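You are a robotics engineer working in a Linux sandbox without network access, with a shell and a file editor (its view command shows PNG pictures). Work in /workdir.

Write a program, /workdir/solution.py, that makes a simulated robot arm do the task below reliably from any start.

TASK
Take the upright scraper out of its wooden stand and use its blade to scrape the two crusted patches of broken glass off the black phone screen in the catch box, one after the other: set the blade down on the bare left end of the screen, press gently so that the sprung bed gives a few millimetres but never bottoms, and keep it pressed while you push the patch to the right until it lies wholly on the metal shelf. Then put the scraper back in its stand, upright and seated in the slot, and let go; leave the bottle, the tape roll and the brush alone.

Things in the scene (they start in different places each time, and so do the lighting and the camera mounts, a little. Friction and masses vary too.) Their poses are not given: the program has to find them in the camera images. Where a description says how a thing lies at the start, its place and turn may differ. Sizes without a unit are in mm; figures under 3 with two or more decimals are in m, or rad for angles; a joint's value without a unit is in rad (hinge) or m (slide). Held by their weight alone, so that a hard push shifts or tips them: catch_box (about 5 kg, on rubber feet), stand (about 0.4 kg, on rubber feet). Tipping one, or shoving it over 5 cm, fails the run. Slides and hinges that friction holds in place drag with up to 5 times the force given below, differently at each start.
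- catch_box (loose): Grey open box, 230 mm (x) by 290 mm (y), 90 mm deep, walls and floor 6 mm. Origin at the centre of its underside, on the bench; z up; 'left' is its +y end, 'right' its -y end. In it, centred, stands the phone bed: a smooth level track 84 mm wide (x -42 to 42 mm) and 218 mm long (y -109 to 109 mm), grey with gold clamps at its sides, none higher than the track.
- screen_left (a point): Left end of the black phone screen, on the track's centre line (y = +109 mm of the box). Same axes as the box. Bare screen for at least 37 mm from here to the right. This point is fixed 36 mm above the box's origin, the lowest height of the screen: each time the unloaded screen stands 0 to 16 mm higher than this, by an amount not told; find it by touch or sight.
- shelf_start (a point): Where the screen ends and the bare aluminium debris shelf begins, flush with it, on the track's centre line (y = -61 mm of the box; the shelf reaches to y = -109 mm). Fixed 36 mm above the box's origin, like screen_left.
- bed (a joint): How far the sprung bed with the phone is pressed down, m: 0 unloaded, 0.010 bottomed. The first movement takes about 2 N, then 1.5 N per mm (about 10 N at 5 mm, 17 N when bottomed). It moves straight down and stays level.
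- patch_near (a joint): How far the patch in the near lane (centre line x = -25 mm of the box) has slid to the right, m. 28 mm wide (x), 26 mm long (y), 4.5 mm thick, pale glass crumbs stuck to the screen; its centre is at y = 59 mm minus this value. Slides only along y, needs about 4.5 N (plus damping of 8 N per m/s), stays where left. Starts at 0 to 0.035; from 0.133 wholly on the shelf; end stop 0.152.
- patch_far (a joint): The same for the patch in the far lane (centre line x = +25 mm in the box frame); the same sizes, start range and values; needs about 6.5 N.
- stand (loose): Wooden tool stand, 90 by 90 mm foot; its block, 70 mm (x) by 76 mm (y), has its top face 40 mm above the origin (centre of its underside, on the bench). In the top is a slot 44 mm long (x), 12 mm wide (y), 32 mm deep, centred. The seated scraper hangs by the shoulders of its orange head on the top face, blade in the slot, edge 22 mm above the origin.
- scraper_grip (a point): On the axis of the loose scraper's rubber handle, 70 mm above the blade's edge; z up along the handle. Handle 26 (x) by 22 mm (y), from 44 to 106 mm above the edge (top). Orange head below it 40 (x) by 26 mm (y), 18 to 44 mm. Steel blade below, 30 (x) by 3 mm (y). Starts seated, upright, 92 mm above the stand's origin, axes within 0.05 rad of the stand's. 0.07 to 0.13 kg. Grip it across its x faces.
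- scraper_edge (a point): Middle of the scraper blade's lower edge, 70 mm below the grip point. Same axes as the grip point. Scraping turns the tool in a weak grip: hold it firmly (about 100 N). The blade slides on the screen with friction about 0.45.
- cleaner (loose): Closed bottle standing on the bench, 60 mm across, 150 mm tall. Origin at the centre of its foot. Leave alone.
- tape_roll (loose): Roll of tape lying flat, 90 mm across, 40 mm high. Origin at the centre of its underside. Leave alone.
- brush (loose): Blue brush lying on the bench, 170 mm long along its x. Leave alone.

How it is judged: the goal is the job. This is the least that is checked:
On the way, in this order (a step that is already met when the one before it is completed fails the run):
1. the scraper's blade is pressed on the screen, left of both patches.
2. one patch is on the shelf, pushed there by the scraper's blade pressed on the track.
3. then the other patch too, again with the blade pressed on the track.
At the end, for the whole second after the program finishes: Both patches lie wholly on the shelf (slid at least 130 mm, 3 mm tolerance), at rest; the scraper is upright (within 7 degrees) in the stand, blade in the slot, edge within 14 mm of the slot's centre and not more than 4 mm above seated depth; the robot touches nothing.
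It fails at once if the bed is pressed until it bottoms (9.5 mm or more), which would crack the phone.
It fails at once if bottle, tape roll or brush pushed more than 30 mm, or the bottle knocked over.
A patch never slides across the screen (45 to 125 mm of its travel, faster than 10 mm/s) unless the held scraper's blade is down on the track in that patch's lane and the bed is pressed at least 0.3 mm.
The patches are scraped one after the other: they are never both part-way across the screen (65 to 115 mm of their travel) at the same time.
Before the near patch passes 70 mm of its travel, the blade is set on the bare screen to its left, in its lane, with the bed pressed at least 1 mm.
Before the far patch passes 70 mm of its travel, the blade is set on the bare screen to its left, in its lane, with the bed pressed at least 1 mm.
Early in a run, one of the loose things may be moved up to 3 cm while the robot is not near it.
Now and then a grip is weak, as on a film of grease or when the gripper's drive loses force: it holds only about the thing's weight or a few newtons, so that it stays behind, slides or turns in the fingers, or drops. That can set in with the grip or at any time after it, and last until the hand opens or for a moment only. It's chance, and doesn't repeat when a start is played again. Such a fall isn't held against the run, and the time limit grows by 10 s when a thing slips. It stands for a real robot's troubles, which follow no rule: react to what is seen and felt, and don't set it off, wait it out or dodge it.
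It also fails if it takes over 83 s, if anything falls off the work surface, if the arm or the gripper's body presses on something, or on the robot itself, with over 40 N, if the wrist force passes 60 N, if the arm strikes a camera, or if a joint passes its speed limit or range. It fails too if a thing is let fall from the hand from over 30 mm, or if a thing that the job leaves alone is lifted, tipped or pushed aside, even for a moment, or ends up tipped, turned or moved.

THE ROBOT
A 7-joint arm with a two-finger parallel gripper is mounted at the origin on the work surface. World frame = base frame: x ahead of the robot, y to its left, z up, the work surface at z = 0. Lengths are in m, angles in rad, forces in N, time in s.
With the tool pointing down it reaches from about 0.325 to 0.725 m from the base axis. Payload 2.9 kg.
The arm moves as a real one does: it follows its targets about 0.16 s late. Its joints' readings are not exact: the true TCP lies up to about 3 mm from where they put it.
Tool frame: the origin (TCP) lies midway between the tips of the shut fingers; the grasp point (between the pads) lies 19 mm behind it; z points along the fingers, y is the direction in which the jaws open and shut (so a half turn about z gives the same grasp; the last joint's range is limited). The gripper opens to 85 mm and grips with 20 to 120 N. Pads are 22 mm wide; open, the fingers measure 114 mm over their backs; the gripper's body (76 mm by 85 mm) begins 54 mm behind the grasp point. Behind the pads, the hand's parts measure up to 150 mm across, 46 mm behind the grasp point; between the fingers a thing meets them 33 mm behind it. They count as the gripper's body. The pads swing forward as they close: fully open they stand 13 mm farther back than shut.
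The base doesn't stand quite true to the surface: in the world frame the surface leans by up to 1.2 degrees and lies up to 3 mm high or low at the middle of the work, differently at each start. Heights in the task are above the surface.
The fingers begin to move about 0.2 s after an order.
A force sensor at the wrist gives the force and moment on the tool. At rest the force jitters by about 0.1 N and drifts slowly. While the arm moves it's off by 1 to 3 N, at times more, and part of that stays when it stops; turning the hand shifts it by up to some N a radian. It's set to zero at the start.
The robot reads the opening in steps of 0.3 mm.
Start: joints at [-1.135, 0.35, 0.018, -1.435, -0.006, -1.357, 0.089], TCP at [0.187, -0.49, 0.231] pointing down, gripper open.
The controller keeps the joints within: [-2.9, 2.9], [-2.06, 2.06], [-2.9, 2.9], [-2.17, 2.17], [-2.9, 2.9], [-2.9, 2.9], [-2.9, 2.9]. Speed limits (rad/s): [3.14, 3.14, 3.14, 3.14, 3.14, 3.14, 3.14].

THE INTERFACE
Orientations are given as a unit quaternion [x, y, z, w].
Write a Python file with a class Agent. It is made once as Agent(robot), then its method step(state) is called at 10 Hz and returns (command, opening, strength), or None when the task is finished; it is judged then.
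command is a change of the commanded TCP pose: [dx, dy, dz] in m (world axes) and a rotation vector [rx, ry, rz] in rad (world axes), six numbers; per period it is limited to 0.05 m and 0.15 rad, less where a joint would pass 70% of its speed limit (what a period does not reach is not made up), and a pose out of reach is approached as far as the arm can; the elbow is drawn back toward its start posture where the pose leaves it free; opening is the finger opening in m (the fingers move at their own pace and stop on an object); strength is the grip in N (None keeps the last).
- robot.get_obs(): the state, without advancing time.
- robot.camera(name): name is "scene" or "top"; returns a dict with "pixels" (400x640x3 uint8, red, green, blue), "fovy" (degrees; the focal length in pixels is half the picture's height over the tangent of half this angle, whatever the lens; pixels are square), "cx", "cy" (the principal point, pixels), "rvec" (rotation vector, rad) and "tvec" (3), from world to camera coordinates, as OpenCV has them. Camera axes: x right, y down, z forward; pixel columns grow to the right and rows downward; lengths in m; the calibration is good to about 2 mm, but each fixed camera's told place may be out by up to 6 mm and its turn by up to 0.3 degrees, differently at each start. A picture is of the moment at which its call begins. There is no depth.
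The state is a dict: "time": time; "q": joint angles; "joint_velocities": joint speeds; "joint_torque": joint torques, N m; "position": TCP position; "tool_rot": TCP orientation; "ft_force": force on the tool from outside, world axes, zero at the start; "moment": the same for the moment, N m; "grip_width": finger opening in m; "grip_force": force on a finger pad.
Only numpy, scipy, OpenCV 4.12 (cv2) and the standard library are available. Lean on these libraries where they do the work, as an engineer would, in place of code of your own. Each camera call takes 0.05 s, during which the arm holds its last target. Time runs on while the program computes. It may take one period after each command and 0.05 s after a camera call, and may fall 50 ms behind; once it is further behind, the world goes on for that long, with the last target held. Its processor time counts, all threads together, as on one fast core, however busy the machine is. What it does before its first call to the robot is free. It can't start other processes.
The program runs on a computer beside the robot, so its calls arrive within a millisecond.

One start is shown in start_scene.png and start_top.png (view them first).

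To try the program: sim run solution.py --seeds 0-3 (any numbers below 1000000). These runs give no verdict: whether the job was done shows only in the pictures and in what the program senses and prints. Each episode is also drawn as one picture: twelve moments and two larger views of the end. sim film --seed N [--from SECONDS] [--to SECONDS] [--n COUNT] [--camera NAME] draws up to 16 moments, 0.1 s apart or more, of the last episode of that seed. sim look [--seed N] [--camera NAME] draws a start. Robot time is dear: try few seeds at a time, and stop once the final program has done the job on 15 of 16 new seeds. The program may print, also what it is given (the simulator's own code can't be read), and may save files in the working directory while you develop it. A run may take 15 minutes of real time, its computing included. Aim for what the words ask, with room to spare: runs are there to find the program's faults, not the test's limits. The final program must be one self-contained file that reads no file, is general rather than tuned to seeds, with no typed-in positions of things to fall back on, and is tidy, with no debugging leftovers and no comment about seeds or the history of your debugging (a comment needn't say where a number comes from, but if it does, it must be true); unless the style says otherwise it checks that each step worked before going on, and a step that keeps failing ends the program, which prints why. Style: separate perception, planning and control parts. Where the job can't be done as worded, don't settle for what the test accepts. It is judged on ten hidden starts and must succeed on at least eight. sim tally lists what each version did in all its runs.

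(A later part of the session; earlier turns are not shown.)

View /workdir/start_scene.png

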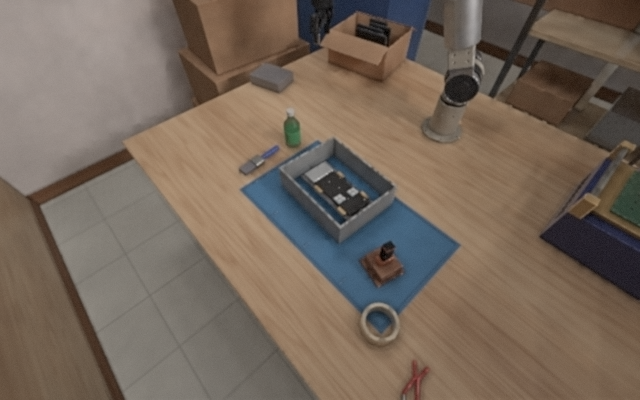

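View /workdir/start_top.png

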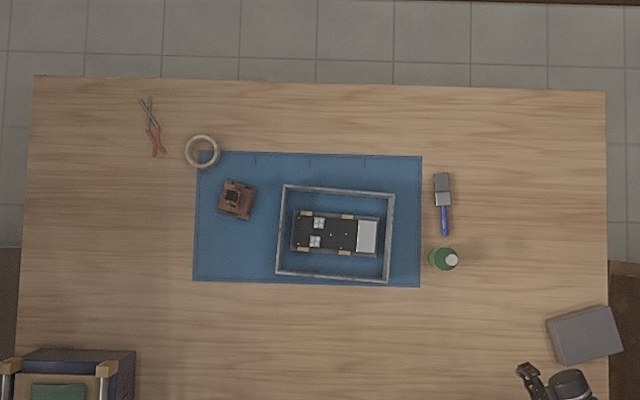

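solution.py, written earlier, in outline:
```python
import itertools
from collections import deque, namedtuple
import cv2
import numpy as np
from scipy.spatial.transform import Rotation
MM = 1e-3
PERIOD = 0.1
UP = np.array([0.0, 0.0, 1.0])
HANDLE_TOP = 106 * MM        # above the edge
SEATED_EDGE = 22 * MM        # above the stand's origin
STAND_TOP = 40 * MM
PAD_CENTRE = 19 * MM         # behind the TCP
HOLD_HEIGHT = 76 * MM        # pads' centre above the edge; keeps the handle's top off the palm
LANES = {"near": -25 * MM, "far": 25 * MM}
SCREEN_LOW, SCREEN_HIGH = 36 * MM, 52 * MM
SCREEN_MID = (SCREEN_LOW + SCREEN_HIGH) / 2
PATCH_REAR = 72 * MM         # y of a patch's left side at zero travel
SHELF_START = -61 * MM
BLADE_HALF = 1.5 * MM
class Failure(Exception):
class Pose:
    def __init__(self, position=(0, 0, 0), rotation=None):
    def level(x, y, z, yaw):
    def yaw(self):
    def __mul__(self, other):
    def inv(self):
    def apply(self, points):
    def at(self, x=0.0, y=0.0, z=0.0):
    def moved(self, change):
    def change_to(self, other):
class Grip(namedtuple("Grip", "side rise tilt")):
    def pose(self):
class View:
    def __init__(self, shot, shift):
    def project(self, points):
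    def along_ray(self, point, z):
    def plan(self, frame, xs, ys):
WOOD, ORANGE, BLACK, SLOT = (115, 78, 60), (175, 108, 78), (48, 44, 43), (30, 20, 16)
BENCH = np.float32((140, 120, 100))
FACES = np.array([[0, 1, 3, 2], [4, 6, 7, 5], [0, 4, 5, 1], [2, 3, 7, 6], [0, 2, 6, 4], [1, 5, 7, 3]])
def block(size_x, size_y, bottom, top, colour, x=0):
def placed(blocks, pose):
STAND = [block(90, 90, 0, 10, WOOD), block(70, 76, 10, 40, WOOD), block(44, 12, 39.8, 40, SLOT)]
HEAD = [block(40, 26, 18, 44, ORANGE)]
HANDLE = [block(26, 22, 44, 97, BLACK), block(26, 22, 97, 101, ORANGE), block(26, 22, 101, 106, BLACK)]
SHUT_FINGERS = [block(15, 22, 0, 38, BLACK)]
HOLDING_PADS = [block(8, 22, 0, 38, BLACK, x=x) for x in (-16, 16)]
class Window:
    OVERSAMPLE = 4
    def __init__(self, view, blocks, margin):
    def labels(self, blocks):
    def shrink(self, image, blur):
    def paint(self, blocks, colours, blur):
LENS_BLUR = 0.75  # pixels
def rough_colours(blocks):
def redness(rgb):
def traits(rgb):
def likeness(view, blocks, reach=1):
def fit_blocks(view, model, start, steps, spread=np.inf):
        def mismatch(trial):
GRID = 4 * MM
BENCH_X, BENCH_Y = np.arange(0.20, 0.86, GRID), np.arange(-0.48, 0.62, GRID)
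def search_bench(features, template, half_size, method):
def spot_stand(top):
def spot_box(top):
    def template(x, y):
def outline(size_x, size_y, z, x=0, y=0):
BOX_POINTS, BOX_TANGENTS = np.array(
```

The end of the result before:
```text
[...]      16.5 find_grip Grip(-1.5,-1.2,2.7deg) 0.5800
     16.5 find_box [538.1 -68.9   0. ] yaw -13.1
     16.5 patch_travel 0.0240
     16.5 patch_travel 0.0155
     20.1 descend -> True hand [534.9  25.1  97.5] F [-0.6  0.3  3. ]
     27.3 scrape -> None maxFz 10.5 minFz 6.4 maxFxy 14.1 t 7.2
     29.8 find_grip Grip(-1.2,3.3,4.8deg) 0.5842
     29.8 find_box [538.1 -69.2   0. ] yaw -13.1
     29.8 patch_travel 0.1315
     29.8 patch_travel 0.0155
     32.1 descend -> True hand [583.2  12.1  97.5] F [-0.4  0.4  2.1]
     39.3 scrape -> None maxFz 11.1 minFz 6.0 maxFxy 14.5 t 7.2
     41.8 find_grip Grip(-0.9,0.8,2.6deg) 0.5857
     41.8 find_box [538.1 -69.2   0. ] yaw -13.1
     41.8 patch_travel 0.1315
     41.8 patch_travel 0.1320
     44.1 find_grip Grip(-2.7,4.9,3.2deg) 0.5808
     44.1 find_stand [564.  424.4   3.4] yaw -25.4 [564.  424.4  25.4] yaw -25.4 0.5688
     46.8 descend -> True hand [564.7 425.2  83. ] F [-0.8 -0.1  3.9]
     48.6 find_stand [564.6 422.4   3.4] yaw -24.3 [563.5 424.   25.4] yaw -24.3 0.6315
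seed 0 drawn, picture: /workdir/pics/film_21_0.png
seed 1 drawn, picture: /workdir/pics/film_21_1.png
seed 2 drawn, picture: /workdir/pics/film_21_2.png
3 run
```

```bash
cd /workdir; cat > lib.py <<'E'
from solution import *
import solution as S, pickle, glob
np.set_printoptions(precision=1,suppress=True,linewidth=200)
def un(x):
    if isinstance(x,tuple) and isinstance(x[0],str):
        if x[0]=='View':
            v=View(x[1],np.zeros(3));v.eye=x[2];return v
        if x[0]=='Pose': return Pose(x[1],Rotation.from_quat(x[2]))
        if x[0]=='Grip': return Grip(*x[1:])
    return x
def load(n):
    L,C,T=pickle.load(open(n if n.endswith('pkl') else f'data/r_{n}.pkl','rb'));return L,[(a,t,[un(x) for x in b],k) for a,t,b,k in C],T
def crop(v,p,blocks=(),n=60,k=5):
    u=np.round(v.project(p));im=cv2.resize(cv2.getRectSubPix(v.rgb,(n+1,n+1),tuple(u)).clip(0,255).astype(np.uint8)[...,::-1],None,fx=k,fy=k,interpolation=cv2.INTER_CUBIC).copy()
    for c,_ in blocks:
        q=np.round((v.project(c)-u+n/2+.5)*k-.5).astype(np.int32);m=c[FACES].mean(1)
        for f in np.flatnonzero(((m-c.mean(0))*(v.eye-m)).sum(1)>0): cv2.polylines(im,[q[FACES[f]]],True,(0,255,0),1)
    return im
def sheet(ims,w,fn):
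    ims=list(ims)+[ims[0]*0]*(-len(ims)%w);cv2.imwrite(fn,np.vstack([np.hstack(ims[i:i+w]) for i in range(0,len(ims),w)]))
E
cat > t5.py <<'E'
from lib import *
import sys
I=[]
for n in sys.argv[1:]:
    L,C,T=load(n);G=[c for c in C if c[0]=='find_grip']
    v,h=[c for c in C if c[0]=='camera_error'][0][2];e=camera_error(v,h);I.append(crop(v,h.p,placed(SHUT_FINGERS,Pose(h.p-e,h.r)),50,6)[:300,:300])
    for c in (G[0],G[1],G[-1]):
        v,h,ex=c[2];g,_=find_grip(v,h,ex);I.append(crop(v,h.p,placed(HEAD,h*g.pose()),50,6)[:300,:300])
    I.append(crop(v,h.p,(),50,6)[:300,:300])
    B=find_box([c for c in C if c[0]=='find_box'][-1][2][0]);top=[c for c in C if c[0]=='find_box'][-1][2][0]
    I.append(top.plan(B.at(z=.044),np.linspace(.06,-.06,300),np.linspace(-.01,-.13,300)).clip(0,255).astype(np.uint8)[...,::-1])
sheet(I,6,'pics/a.png')
E
python3 t5.py 261_804 625_883 38_673; python3 - <<'E'
from lib import *
L,C,T=load('261_804')
for l in L:
    if 30.5<l['time']<39.8 or 11.5<l['time']<13 or 46<l['time']<47.5: print(f"{l['time']:.1f}",l['tag'],l['position']*1e3,(l['position']-l['goal'])*1e3,l['F'],l['lean']*1e3,np.degrees((Arm(l).hand.r*Rotation.from_quat(l['gq']).inv()).as_rotvec()))
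E
```

View /workdir/pics/a.png

```text
11.6 descend [596.  359.5  84.8] [0.5 0.1 0.9] [-0.1  0.1 -0.2] [0. 0. 0. 0. 0. 0.] [ 0.5  0.  -0. ]
11.7 descend [595.9 359.5  84.6] [0.4 0.1 0.7] [-0.1  0.  -0.2] [0. 0. 0. 0. 0. 0.] [ 0.5  0.  -0. ]
11.8 fingers [595.7 359.4  84.4] [ 0.2 -0.   0.4] [ 0.1  0.1 -0.1] [0. 0. 0. 0. 0. 0.] [ 0.5  0.1 -0. ]
11.9 fingers [595.5 359.3  84.2] [ 0.  -0.1  0.3] [ 0.3  0.  -0.3] [0. 0. 0. 0. 0. 0.] [ 0.5  0.1 -0. ]
12.0 fingers [595.4 359.2  84. ] [-0.1 -0.2  0. ] [ 0.2 -0.  -0.3] [0. 0. 0. 0. 0. 0.] [ 0.4  0.1 -0. ]
12.1 fingers [595.2 359.1  83.8] [-0.3 -0.3 -0.1] [ 0.2 -0.  -0.4] [0. 0. 0. 0. 0. 0.] [ 0.4  0.1 -0. ]
12.2 fingers [595.3 359.   84.1] [-0.2 -0.4  0.1] [0.3 0.6 5.5] [0. 0. 0. 0. 0. 0.] [ 0.4  0.1 -0.3]
12.3 fingers [595.3 359.   84.1] [-0.2 -0.4  0.2] [0.1 0.2 2.3] [0. 0. 0. 0. 0. 0.] [ 0.4  0.1 -0.2]
12.4  [595.3 359.1  84.1] [-0.2 -0.3 -2.8] [-0.  -0.1 -0.8] [0. 0. 0. 0. 0. 0.] [ 0.4  0.1 -0.2]
12.5  [595.7 359.8  85.3] [ 0.2  0.4 -8.4] [ 0.4  0.5 -1.6] [0. 0. 0. 0. 0. 0.] [ 0.5  0.1 -0.1]
12.6  [595.4 359.5  88.1] [ -0.1   0.1 -13.5] [ 0.3  0.4 -1.4] [0. 0. 0. 0. 0. 0.] [ 0.4  0.2 -0.1]
12.7  [595.  359.   92.2] [ -0.5  -0.4 -15.3] [-0.2 -0.4 -2.1] [0. 0. 0. 0. 0. 0.] [ 0.3  0.4 -0.1]
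12.8  [595.6 359.2  99.8] [ 0.1 -0.2 -9.1] [ 0.   0.3 -1.1] [0. 0. 0. 0. 0. 0.] [ 0.3  0.3 -0.1]
12.9  [595.8 359.4 105.7] [ 0.3 -0.1 -8.7] [-0.1  0.  -1.6] [0. 0. 0. 0. 0. 0.] [ 0.4  0.2 -0.1]
30.6 descend [616.9  68.  114. ] [ 0.2 -1.   1.8] [ 0.3 -0.6  0.3] [ 0.  0.  0.  0. -0.  0.] [-0.   0.  -0.1]
30.7 descend [617.   67.9 112.6] [ 0.2 -1.1  1.8] [-0.  -0.3  0.3] [ 0.  0.  0.  0. -0.  0.] [-0.   0.  -0.1]
30.8 descend [617.   67.8 111.2] [ 0.2 -1.2  1.8] [ 0.  -0.3  0.2] [ 0.  0.  0.  0. -0.  0.] [-0.   0.  -0.1]
30.9 descend [617.   67.6 109.7] [ 0.2 -1.4  1.8] [ 0.  -0.5  0.4] [ 0.  0.  0.  0. -0.  0.] [-0.   0.  -0.1]
31.0 descend [617.   67.5 108.6] [ 0.3 -1.5  2.1] [-0.3 -0.3  2.7] [ 0.  0.  0.  0. -0.  0.] [-0.   0.  -0.1]
31.1 scrape [617.   67.6 108. ] [ 0.2 -1.4  0.1] [-0.2 -0.5  3.6] [ 0.  0.  0.  0. -0.  0.] [-0.   0.  -0.1]
31.2 scrape [617.   67.6 108. ] [ 0.2 -1.4  0.5] [ 0.  -0.7  3.6] [ 0.  0.  0.  0. -0.  0.] [-0.1  0.  -0.1]
31.3 scrape [617.   67.7 108. ] [ 0.2 -1.3  1. ] [ 0.  -0.8  3.7] [ 0.  0.  0.  0. -0.  0.] [-0.1  0.  -0.1]
31.4 scrape [617.   67.7 107.4] [ 0.2 -1.3  0.9] [ 0.3 -0.9  4.4] [ 0.  0.  0.  0. -0.  0.] [-0.1  0.  -0.1]
31.5 scrape [617.   67.7 106.9] [ 0.2 -1.3  0.7] [ 0.1 -0.9  5.1] [ 0.  0.  0.  0. -0.  0.] [-0.1  0.  -0.1]
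31.6 scrape [617.   67.7 106.5] [ 0.2 -1.3  0.5] [ 0.1 -1.1  5.6] [ 0.  0.  0.  0. -0.  0.] [-0.1  0.  -0.1]
31.7 scrape [617.   67.7 106.2] [ 0.2 -1.3  0.3] [ 0.2 -1.2  6. ] [ 0.  0.  0.  0. -0.  0.] [-0.1  0.  -0.1]
31.8 scrape [617.   67.7 106.1] [ 0.2 -1.3  0.1] [ 0.2 -1.2  6.3] [ 0.  0.  0.  0. -0.  0.] [-0.   0.  -0.1]
31.9 scrape [617.   67.7 105.8] [1.1 2.1 0.1] [ 0.4 -0.9  6.6] [-0.   0.3  0.   0.1 -0.   0.3] [-0.  -0.  -0.1]
32.0 scrape [616.9  67.7 104.9] [ 2.   5.4 -0.6] [ 0.5 -0.8  8.1] [-0.1  0.5  0.   0.3 -0.   0.6] [-0.  -0.1  0.1]
32.1 scrape [616.7  67.2 103.6] [ 2.8  8.3 -2. ] [1.4 1.3 9.9] [-0.3  0.1  0.   0.3  0.2  0.3] [ 0.1 -0.1 -0.1]
32.2 scrape [615.7  65.2 102.4] [ 1.7  6.3 -3.7] [ 1.   1.5 11.3] [-0.7 -0.9  0.  -0.1  0.7  0.6] [ 0.1  0.  -0. ]
32.3 scrape [615.   63.4 102.2] [ 1.   4.5 -4.7] [ 1.3  1.8 11.5] [-1.  -2.1  0.  -0.6  0.6  0.7] [ 0.1  0.1 -0. ]
32.4 scrape [614.5  62.1 102.5] [ 0.6  3.2 -5.2] [ 0.8  2.1 11.1] [-1.2 -3.   0.  -1.   0.4  0.7] [0.1 0.1 0. ]
32.5 scrape [614.1  60.8 103. ] [ 1.1  5.3 -5.4] [ 0.9  2.3 10.4] [-1.3 -3.7  0.  -1.5  0.2  0.7] [0.1 0.1 0.1]
32.6 scrape [613.1  58.  103.5] [ 1.1  5.9 -5.5] [0.8 1.1 9.8] [-1.4 -4.1  0.  -1.8 -0.1  0.5] [0.1 0.1 0. ]
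32.7 scrape [611.9  54.4 103.9] [ 0.8  5.6 -5.6] [0.7 1.6 9.4] [-1.4 -4.6  0.  -2.  -0.4  0.3] [0.  0.2 0. ]
32.8 scrape [610.9  50.6 104.2] [ 0.7  5.2 -5.6] [0.4 1.3 8.7] [-1.4 -5.   0.  -2.1 -1.   0.2] [0.  0.2 0. ]
32.9 scrape [609.9  46.7 104.5] [ 0.6  4.6 -5.6] [0.5 1.2 8.2] [-1.3 -5.4  0.  -2.2 -1.6  0.2] [-0.   0.2 -0. ]
33.0 scrape [608.9  42.9 104.7] [ 0.6  4.2 -5.5] [0.2 1.1 8.1] [-1.3 -5.6  0.  -2.1 -2.2  0.2] [-0.   0.2 -0. ]
33.1 scrape [608.   39.1 104.8] [ 0.6  3.8 -5.5] [0.5 1.5 8. ] [-1.2 -5.8  0.  -2.1 -2.7  0.2] [-0.   0.1 -0. ]
33.2 scrape [607.1  35.4 104.9] [ 0.7  3.5 -5.5] [0.8 1.2 7.5] [-1.1 -5.9  0.  -2.  -3.2  0.3] [-0.   0.1 -0. ]
33.3 scrape [606.2  31.8 105. ] [ 0.7  3.3 -5.5] [0.8 1.3 7.3] [-1.1 -5.9  0.  -1.9 -3.6  0.4] [-0.   0.1 -0. ]
33.4 scrape [605.3  28.4 105. ] [ 0.8  3.2 -5.4] [0.5 1.2 7.4] [-1.  -5.9  0.  -1.9 -3.9  0.5] [-0.   0.1 -0. ]
33.5 scrape [604.7  26.2 105. ] [ 1.1  4.4 -5.4] [1.2 3.7 7.2] [-1.  -5.8  0.  -1.8 -4.1  0.5] [0.1 0.  0.5]
33.6 scrape [604.5  25.7 105.1] [ 1.9  7.3 -5.2] [2.6 6.2 7. ] [-1.  -6.   0.  -2.2 -4.2 -1.1] [ 0.3 -0.1  0.5]
33.7 scrape [604.3  25.2 105.1] [ 2.6 10.1 -5.1] [3.9 9.3 7.1] [-1.2 -6.8  0.  -3.4 -3.7 -2.7] [ 0.5 -0.3  0.5]
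33.8 scrape [604.2  24.8 105.2] [ 2.5  9.7 -4.9] [ 5.2 11.7  7.1] [-1.6 -8.2  0.  -5.2 -2.8 -4.4] [ 0.7 -0.4  0.5]
33.9 scrape [603.9  24.2 105.2] [ 2.2  9.1 -4.9] [ 5.6 11.6  7.3] [ -2.1 -10.1   0.   -7.5  -1.6  -6.1] [ 0.7 -0.4  0.5]
34.0 scrape [603.5  22.8 105.1] [ 1.8  7.7 -4.9] [ 5.6 11.6  7.4] [ -2.5 -11.9   0.   -9.9  -0.2  -7.8] [ 0.7 -0.4  0.5]
34.1 scrape [603.2  21.4 105. ] [ 1.5  6.3 -5. ] [ 5.1 11.9  7.5] [ -2.9 -13.5   0.  -12.2   1.   -9.5] [ 0.6 -0.3  0.5]
34.2 scrape [603.   20.3 104.9] [ 1.3  5.2 -5.1] [ 4.5 12.1  7.4] [ -3.2 -14.7   0.  -14.3   2.1 -11.2] [ 0.6 -0.3  0.5]
34.3 scrape [602.8  19.5 104.8] [ 1.1  4.4 -5.2] [ 3.9 12.3  7.5] [ -3.4 -15.8   0.  -16.3   3.1 -12.8] [ 0.5 -0.3  0.5]
34.4 scrape [602.6  18.9 104.8] [ 0.9  3.8 -5.1] [ 3.6 12.2  7.4] [ -3.6 -16.7   0.  -18.1   4.  -14.4] [ 0.5 -0.3  0.4]
34.5 scrape [602.4  18.1 104.8] [ 1.7  6.4 -5.1] [ 3.9 12.6  8. ] [ -3.8 -17.4   0.  -19.9   4.9 -15.9] [ 0.5 -0.2  0.3]
34.6 scrape [601.8  15.7 104.5] [ 2.   7.4 -5.6] [ 4.2 12.4  8.4] [ -4.  -18.    0.  -21.5   5.7 -17.1] [ 0.4 -0.2  0.2]
34.7 scrape [600.9  12.2 104.4] [ 1.1  3.9 -5.8] [ 3.4 12.5  8.4] [ -4.2 -18.8   0.  -22.9   6.3 -17.8] [ 0.3 -0.1  0.1]
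34.8 scrape [600.3  10.  104.4] [ 0.5  1.7 -6. ] [ 3.6 12.6  7.9] [ -4.4 -19.6   0.  -23.9   6.6 -18.2] [ 0.2 -0.   0. ]
34.9 scrape [600.    8.7 104.5] [ 1.1  3.7 -6. ] [ 3.7 12.8  7.9] [ -4.5 -20.    0.  -24.6   6.8 -18.3] [ 0.1 -0.   0. ]
35.0 scrape [599.2   6.1 104.7] [ 1.3  4.5 -5.9] [ 4.5 12.4  7.2] [ -4.5 -20.    0.  -25.1   6.9 -18.5] [0.1 0.  0. ]
35.1 scrape [598.2   2.6 104.8] [ 1.2  4.4 -5.7] [ 5.8 12.   7.3] [ -4.6 -20.2   0.  -25.3   6.8 -18.7] [0.  0.1 0. ]
35.2 scrape [597.1  -1.3 105. ] [ 1.1  3.9 -5.4] [ 6.2 12.1  7. ] [ -4.7 -20.5   0.  -25.3   6.6 -18.7] [-0.1  0.1  0. ]
35.3 scrape [596.   -5.1 105. ] [ 0.9  3.4 -5.3] [ 5.5 11.8  7.5] [ -4.7 -20.6   0.  -25.1   6.2 -18.7] [-0.1  0.1 -0. ]
35.4 scrape [595.1  -8.7 104.9] [ 0.9  3.2 -5.4] [ 5.9 11.9  6.8] [ -4.7 -20.6   0.  -24.8   5.7 -18.7] [-0.1  0.1  0. ]
35.5 scrape [594.1 -12.3 104.8] [ 0.8  3.  -5.4] [ 5.5 11.9  7.4] [ -4.7 -20.5   0.  -24.3   5.3 -18.7] [-0.1  0.1  0. ]
35.6 scrape [593.1 -15.9 104.8] [ 0.8  2.7 -5.4] [ 5.1 12.1  7.1] [ -4.7 -20.5   0.  -23.8   4.8 -18.8] [-0.2  0.1  0. ]
35.7 scrape [592.1 -19.4 104.7] [ 0.8  2.6 -5.4] [ 4.8 12.3  7.1] [ -4.7 -20.3   0.  -23.2   4.4 -18.9] [-0.2  0.1  0.1]
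35.8 scrape [591.2 -22.9 104.6] [ 0.8  2.5 -5.4] [ 4.6 12.4  7.1] [ -4.6 -20.2   0.  -22.6   4.  -19.1] [-0.2  0.1  0.1]
35.9 scrape [590.2 -26.4 104.6] [ 0.8  2.3 -5.4] [ 4.3 12.4  7.7] [ -4.6 -20.    0.  -21.9   3.6 -19.4] [-0.2  0.1  0.1]
36.0 scrape [589.3 -29.8 104.5] [ 0.8  2.3 -5.5] [ 4.2 12.6  7.8] [ -4.6 -19.8   0.  -21.1   3.2 -19.7] [-0.2  0.1  0.1]
36.1 scrape [588.3 -33.3 104.5] [ 0.8  2.2 -5.5] [ 3.9 12.6  7.5] [ -4.5 -19.6   0.  -20.3   2.8 -20. ] [-0.3  0.1  0.1]
36.2 scrape [587.4 -36.7 104.5] [ 0.8  2.2 -5.5] [ 3.7 12.5  7.2] [ -4.5 -19.3   0.  -19.4   2.5 -20.4] [-0.2  0.1  0.1]
36.3 scrape [586.6 -39.8 104.5] [ 0.9  2.4 -5.5] [ 3.8 12.7  6.9] [ -4.5 -19.1   0.  -18.6   2.1 -20.8] [-0.2  0.1  0.1]
36.4 scrape [585.7 -43.  104.4] [ 0.9  2.6 -5.4] [ 3.6 13.   6.9] [ -4.4 -18.9   0.  -17.9   1.8 -21.1] [-0.1  0.1  0.1]
36.5 scrape [584.8 -46.2 104.3] [ 1.   2.8 -5.4] [ 3.7 12.7  7.2] [ -4.4 -18.8   0.  -17.5   1.6 -21.4] [-0.1  0.1  0. ]
36.6 scrape [583.9 -49.4 104.2] [ 1.1  3.  -5.4] [ 3.7 13.1  7.3] [ -4.4 -18.6   0.  -17.1   1.4 -21.5] [-0.1  0.   0. ]
36.7 scrape [583.  -52.7 104.1] [ 1.1  3.  -5.5] [ 3.3 12.8  7.5] [ -4.5 -18.6   0.  -16.9   1.3 -21.6] [-0.  0.  0.]
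36.8 scrape [582.1 -55.9 104.1] [ 1.1  3.2 -5.5] [ 3.5 12.7  7.5] [ -4.5 -18.5   0.  -16.8   1.2 -21.7] [-0.  0.  0.]
36.9 scrape [581.2 -59.3 104.1] [ 1.2  3.2 -5.6] [ 3.8 12.8  7.5] [ -4.5 -18.4   0.  -16.7   1.1 -21.7] [-0.  0.  0.]
37.0 scrape [580.3 -62.6 104.1] [ 1.2  3.2 -5.5] [ 3.9 12.7  7.5] [ -4.6 -18.4   0.  -16.6   1.  -21.7] [-0.  0.  0.]
37.1 scrape [579.3 -65.9 104. ] [ 1.2  3.3 -5.6] [ 3.6 12.4  7.6] [ -4.6 -18.4   0.  -16.6   1.  -21.7] [0. 0. 0.]
37.2 scrape [578.4 -69.3 104. ] [ 1.2  3.2 -5.6] [ 3.7 12.1  7.5] [ -4.7 -18.4   0.  -16.6   0.9 -21.7] [ 0.  0. -0.]
37.3 scrape [577.5 -72.7 104. ] [ 1.2  3.3 -5.6] [ 3.6 12.4  7.2] [ -4.7 -18.3   0.  -16.6   0.9 -21.7] [ 0.  0. -0.]
37.4 scrape [576.6 -76.1 104. ] [ 1.2  3.2 -5.6] [ 3.8 12.6  7.4] [ -4.8 -18.3   0.  -16.6   0.8 -21.7] [ 0.  0. -0.]
37.5 scrape [575.6 -79.5 104. ] [ 1.2  3.2 -5.6] [ 3.8 12.2  7.2] [ -4.8 -18.3   0.  -16.6   0.8 -21.7] [-0.  0. -0.]
37.6 scrape [574.7 -82.8 103.9] [ 1.2  3.2 -5.6] [ 3.4 12.6  6.9] [ -4.9 -18.2   0.  -16.6   0.8 -21.7] [ 0.  0. -0.]
37.7 scrape [573.8 -86.1 103.9] [ 0.5  0.5 -5.5] [ 3.5 12.2  7.4] [ -4.9 -18.2   0.  -16.6   0.8 -21.7] [-0.  0. -0.]
37.8 unload [573.3 -87.7 103.8] [-0.2 -1.8 -5.8] [ 3.3 12.2  7.4] [ -4.3 -15.9   0.  -14.5   0.7 -19. ] [-0.  0. -0.]
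37.9 unload [573.3 -87.9 103.9] [-0.4 -2.4 -6. ] [ 3.2 12.1  7.5] [ -3.7 -13.7   0.  -12.5   0.6 -16.3] [-0.  0. -0.]
38.0 unload [573.3 -87.8 103.9] [-0.6 -2.9 -6.3] [ 3.5 11.6  7.3] [ -3.1 -11.4   0.  -10.4   0.5 -13.5] [ 0. -0. -0.]
38.1 unload [573.3 -87.8 103.9] [-0.8 -3.4 -6.6] [ 3.6 11.   7.5] [ -2.5  -9.1   0.   -8.3   0.4 -10.8] [ 0.  -0.  -0.1]
38.2 unload [573.3 -87.6 103.8] [-1.  -3.8 -7. ] [3.2 8.8 7.5] [-1.9 -6.8  0.  -6.2  0.3 -8.1] [ 0.   0.  -0.1]
38.3 unload [573.4 -87.3 103.9] [-1.1 -4.  -7.2] [4.  5.5 7.2] [-1.2 -4.6  0.  -4.2  0.2 -5.4] [ 0.   0.  -0.1]
38.4 unload [573.4 -86.9 104.1] [-1.3 -4.2 -7.2] [3.7 2.  6.9] [-0.6 -2.3  0.  -2.1  0.1 -2.7] [-0.   0.1 -0.1]
38.5 unload [573.  -86.4 104.4] [-1.9 -4.2 -7.1] [ 2.  -0.4  6.3] [-0.  0.  0. -0.  0.  0.] [-0.   0.2 -0.1]
38.6 unload [572.4 -85.5 104.8] [-2.5 -3.3 -6.8] [ 0.6 -1.7  5.4] [-0.  0.  0. -0.  0.  0.] [ 0.   0.4 -0.2]
38.7 unload [572.3 -85.  105.9] [-2.5 -2.8 -5.5] [ 0.2 -1.3  3.8] [-0.  0.  0. -0.  0.  0.] [ 0.1  0.4 -0.2]
38.8  [572.4 -84.8 107.5] [-2.4 -2.6 -9.2] [ 0.5 -0.4 -0. ] [-0.  0.  0. -0.  0.  0.] [ 0.2  0.4 -0.3]
38.9  [572.8 -83.9 112.2] [ -2.1  -1.7 -17.9] [-0.1 -0.8 -0.5] [-0.  0.  0. -0.  0.  0.] [ 0.1  0.4 -0.2]
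39.0  [574.  -82.2 123.4] [ -0.9   0.  -24.3] [ 0.  -0.4 -0.1] [-0.  0.  0. -0.  0.  0.] [0.1 0.3 0. ]
39.1  [575.2 -79.8 138.8] [  0.4   2.4 -26.6] [-0.1  1.2 -0. ] [-0.  0.  0. -0.  0.  0.] [0.1 0.1 0.2]
39.2  [575.6 -79.7 155.2] [  0.7   2.5 -24.1] [-0.7 -0.2 -0.5] [-0.  0.  0. -0.  0.  0.] [0.1 0.  0.2]
39.3  [576.  -78.7 169.8] [  1.1   3.5 -15.8] [ 0.  -0.3  0.6] [-0.  0.  0. -0.  0.  0.] [ 0.  -0.   0.3]
39.4  [575.9 -79.5 179.3] [ 1.   2.7 -6.4] [ 0.1 -0.7  1.1] [-0.  0.  0. -0.  0.  0.] [ 0.  -0.1  0.3]
39.5  [575.4 -80.5 183. ] [-0.2 -2.8 -2.6] [-0.3 -0.6  0.3] [-0.  0.  0. -0.  0.  0.] [-0.   0.   0.2]
39.6  [575.5 -79.5 184.2] [ -2.3 -14.3  -1.4] [-0.  -0.4  0.3] [-0.  0.  0. -0.  0.  0.] [-0.   0.  -0.1]
39.7  [576.4 -76.5 185.1] [ -4.7 -30.4  -0.6] [ 0.9 -1.2  0. ] [-0.  0.  0. -0.  0.  0.] [-0.1  0.  -0.7]
46.1 descend [596.3 360.2  89. ] [-0.3  0.   2.1] [ 0.1 -0.1  0.2] [-0.  0.  0. -0.  0.  0.] [ 0.1  0.1 -0. ]
46.2 descend [596.3 360.2  87.4] [-0.3  0.   2.1] [ 0.  -0.2  0.4] [-0.  0.  0. -0.  0.  0.] [ 0.1  0.1 -0. ]
46.3 descend [596.4 360.2  85.8] [-0.3  0.   2.1] [ 0.3 -0.2  0.2] [-0.  0.  0. -0.  0.  0.] [ 0.1  0.1 -0. ]
46.4 descend [596.4 360.1  84.7] [-0.3 -0.   2.6] [-0.5 -0.1  2.8] [-0.  0.  0. -0.  0.  0.] [0.1 0.1 0. ]
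46.5 descend [596.4 360.1  84.6] [-0.3 -0.   4.1] [-1.3  0.1  9.2] [-0.  0.  0. -0.  0.  0.] [0.1 0.1 0. ]
46.6 fingers [596.4 360.1  84.5] [-0.3 -0.1 -0.1] [-1.7 -0.1 11.3] [-0.  0.  0. -0.  0.  0.] [0.1 0.1 0. ]
46.7 fingers [596.4 360.1  84.6] [-0.3 -0.1 -0. ] [-1.2  0.2 10.7] [-0.  0.  0. -0.  0.  0.] [0.1 0.1 0.1]
46.8 fingers [596.5 360.4  83.2] [-0.1  0.2 -1.4] [-0.3  0.1  1.4] [-0.  0.  0. -0.  0.  0.] [0.1 0.1 0.3]
46.9 fingers [596.7 360.4  83.1] [ 0.   0.3 -1.5] [0.1 0.  1.1] [-0.  0.  0. -0.  0.  0.] [0.2 0.1 0.2]
47.0 fingers [596.2 360.2  83.2] [-0.4 -0.  -1.4] [0.1 0.2 1. ] [-0.  0.  0. -0.  0.  0.] [0.1 0.1 0.1]
47.1 fingers [596.  359.9  83.3] [-0.7 -0.3 -1.3] [ 0.  -0.1  1.6] [-0.  0.  0. -0.  0.  0.] [0.1 0.2 0.1]
47.2  [595.4 359.6  83.4] [-1.2 -0.9 -6.4] [0.3 0.1 1.8] [-0.  0.  0. -0.  0.  0.] [0.  0.3 0.1]
47.3  [594.6 359.2  85.2] [ -1.9  -2.  -17.3] [-0.3  0.3  1.1] [-0.  0.  0. -0.  0.  0.] [-0.1  0.5  0. ]
47.4  [594.8 358.8  91.4] [ -1.5  -3.2 -26.6] [ 0.3 -0.   0.4] [-0.  0.  0. -0.  0.  0.] [-0.3  0.6 -0.1]
47.5  [595.8 359.3 105.6] [ -0.2  -3.4 -26.1] [-0.2 -0.1  1.1] [-0.  0.  0. -0.  0.  0.] [-0.2  0.5 -0.2]
```

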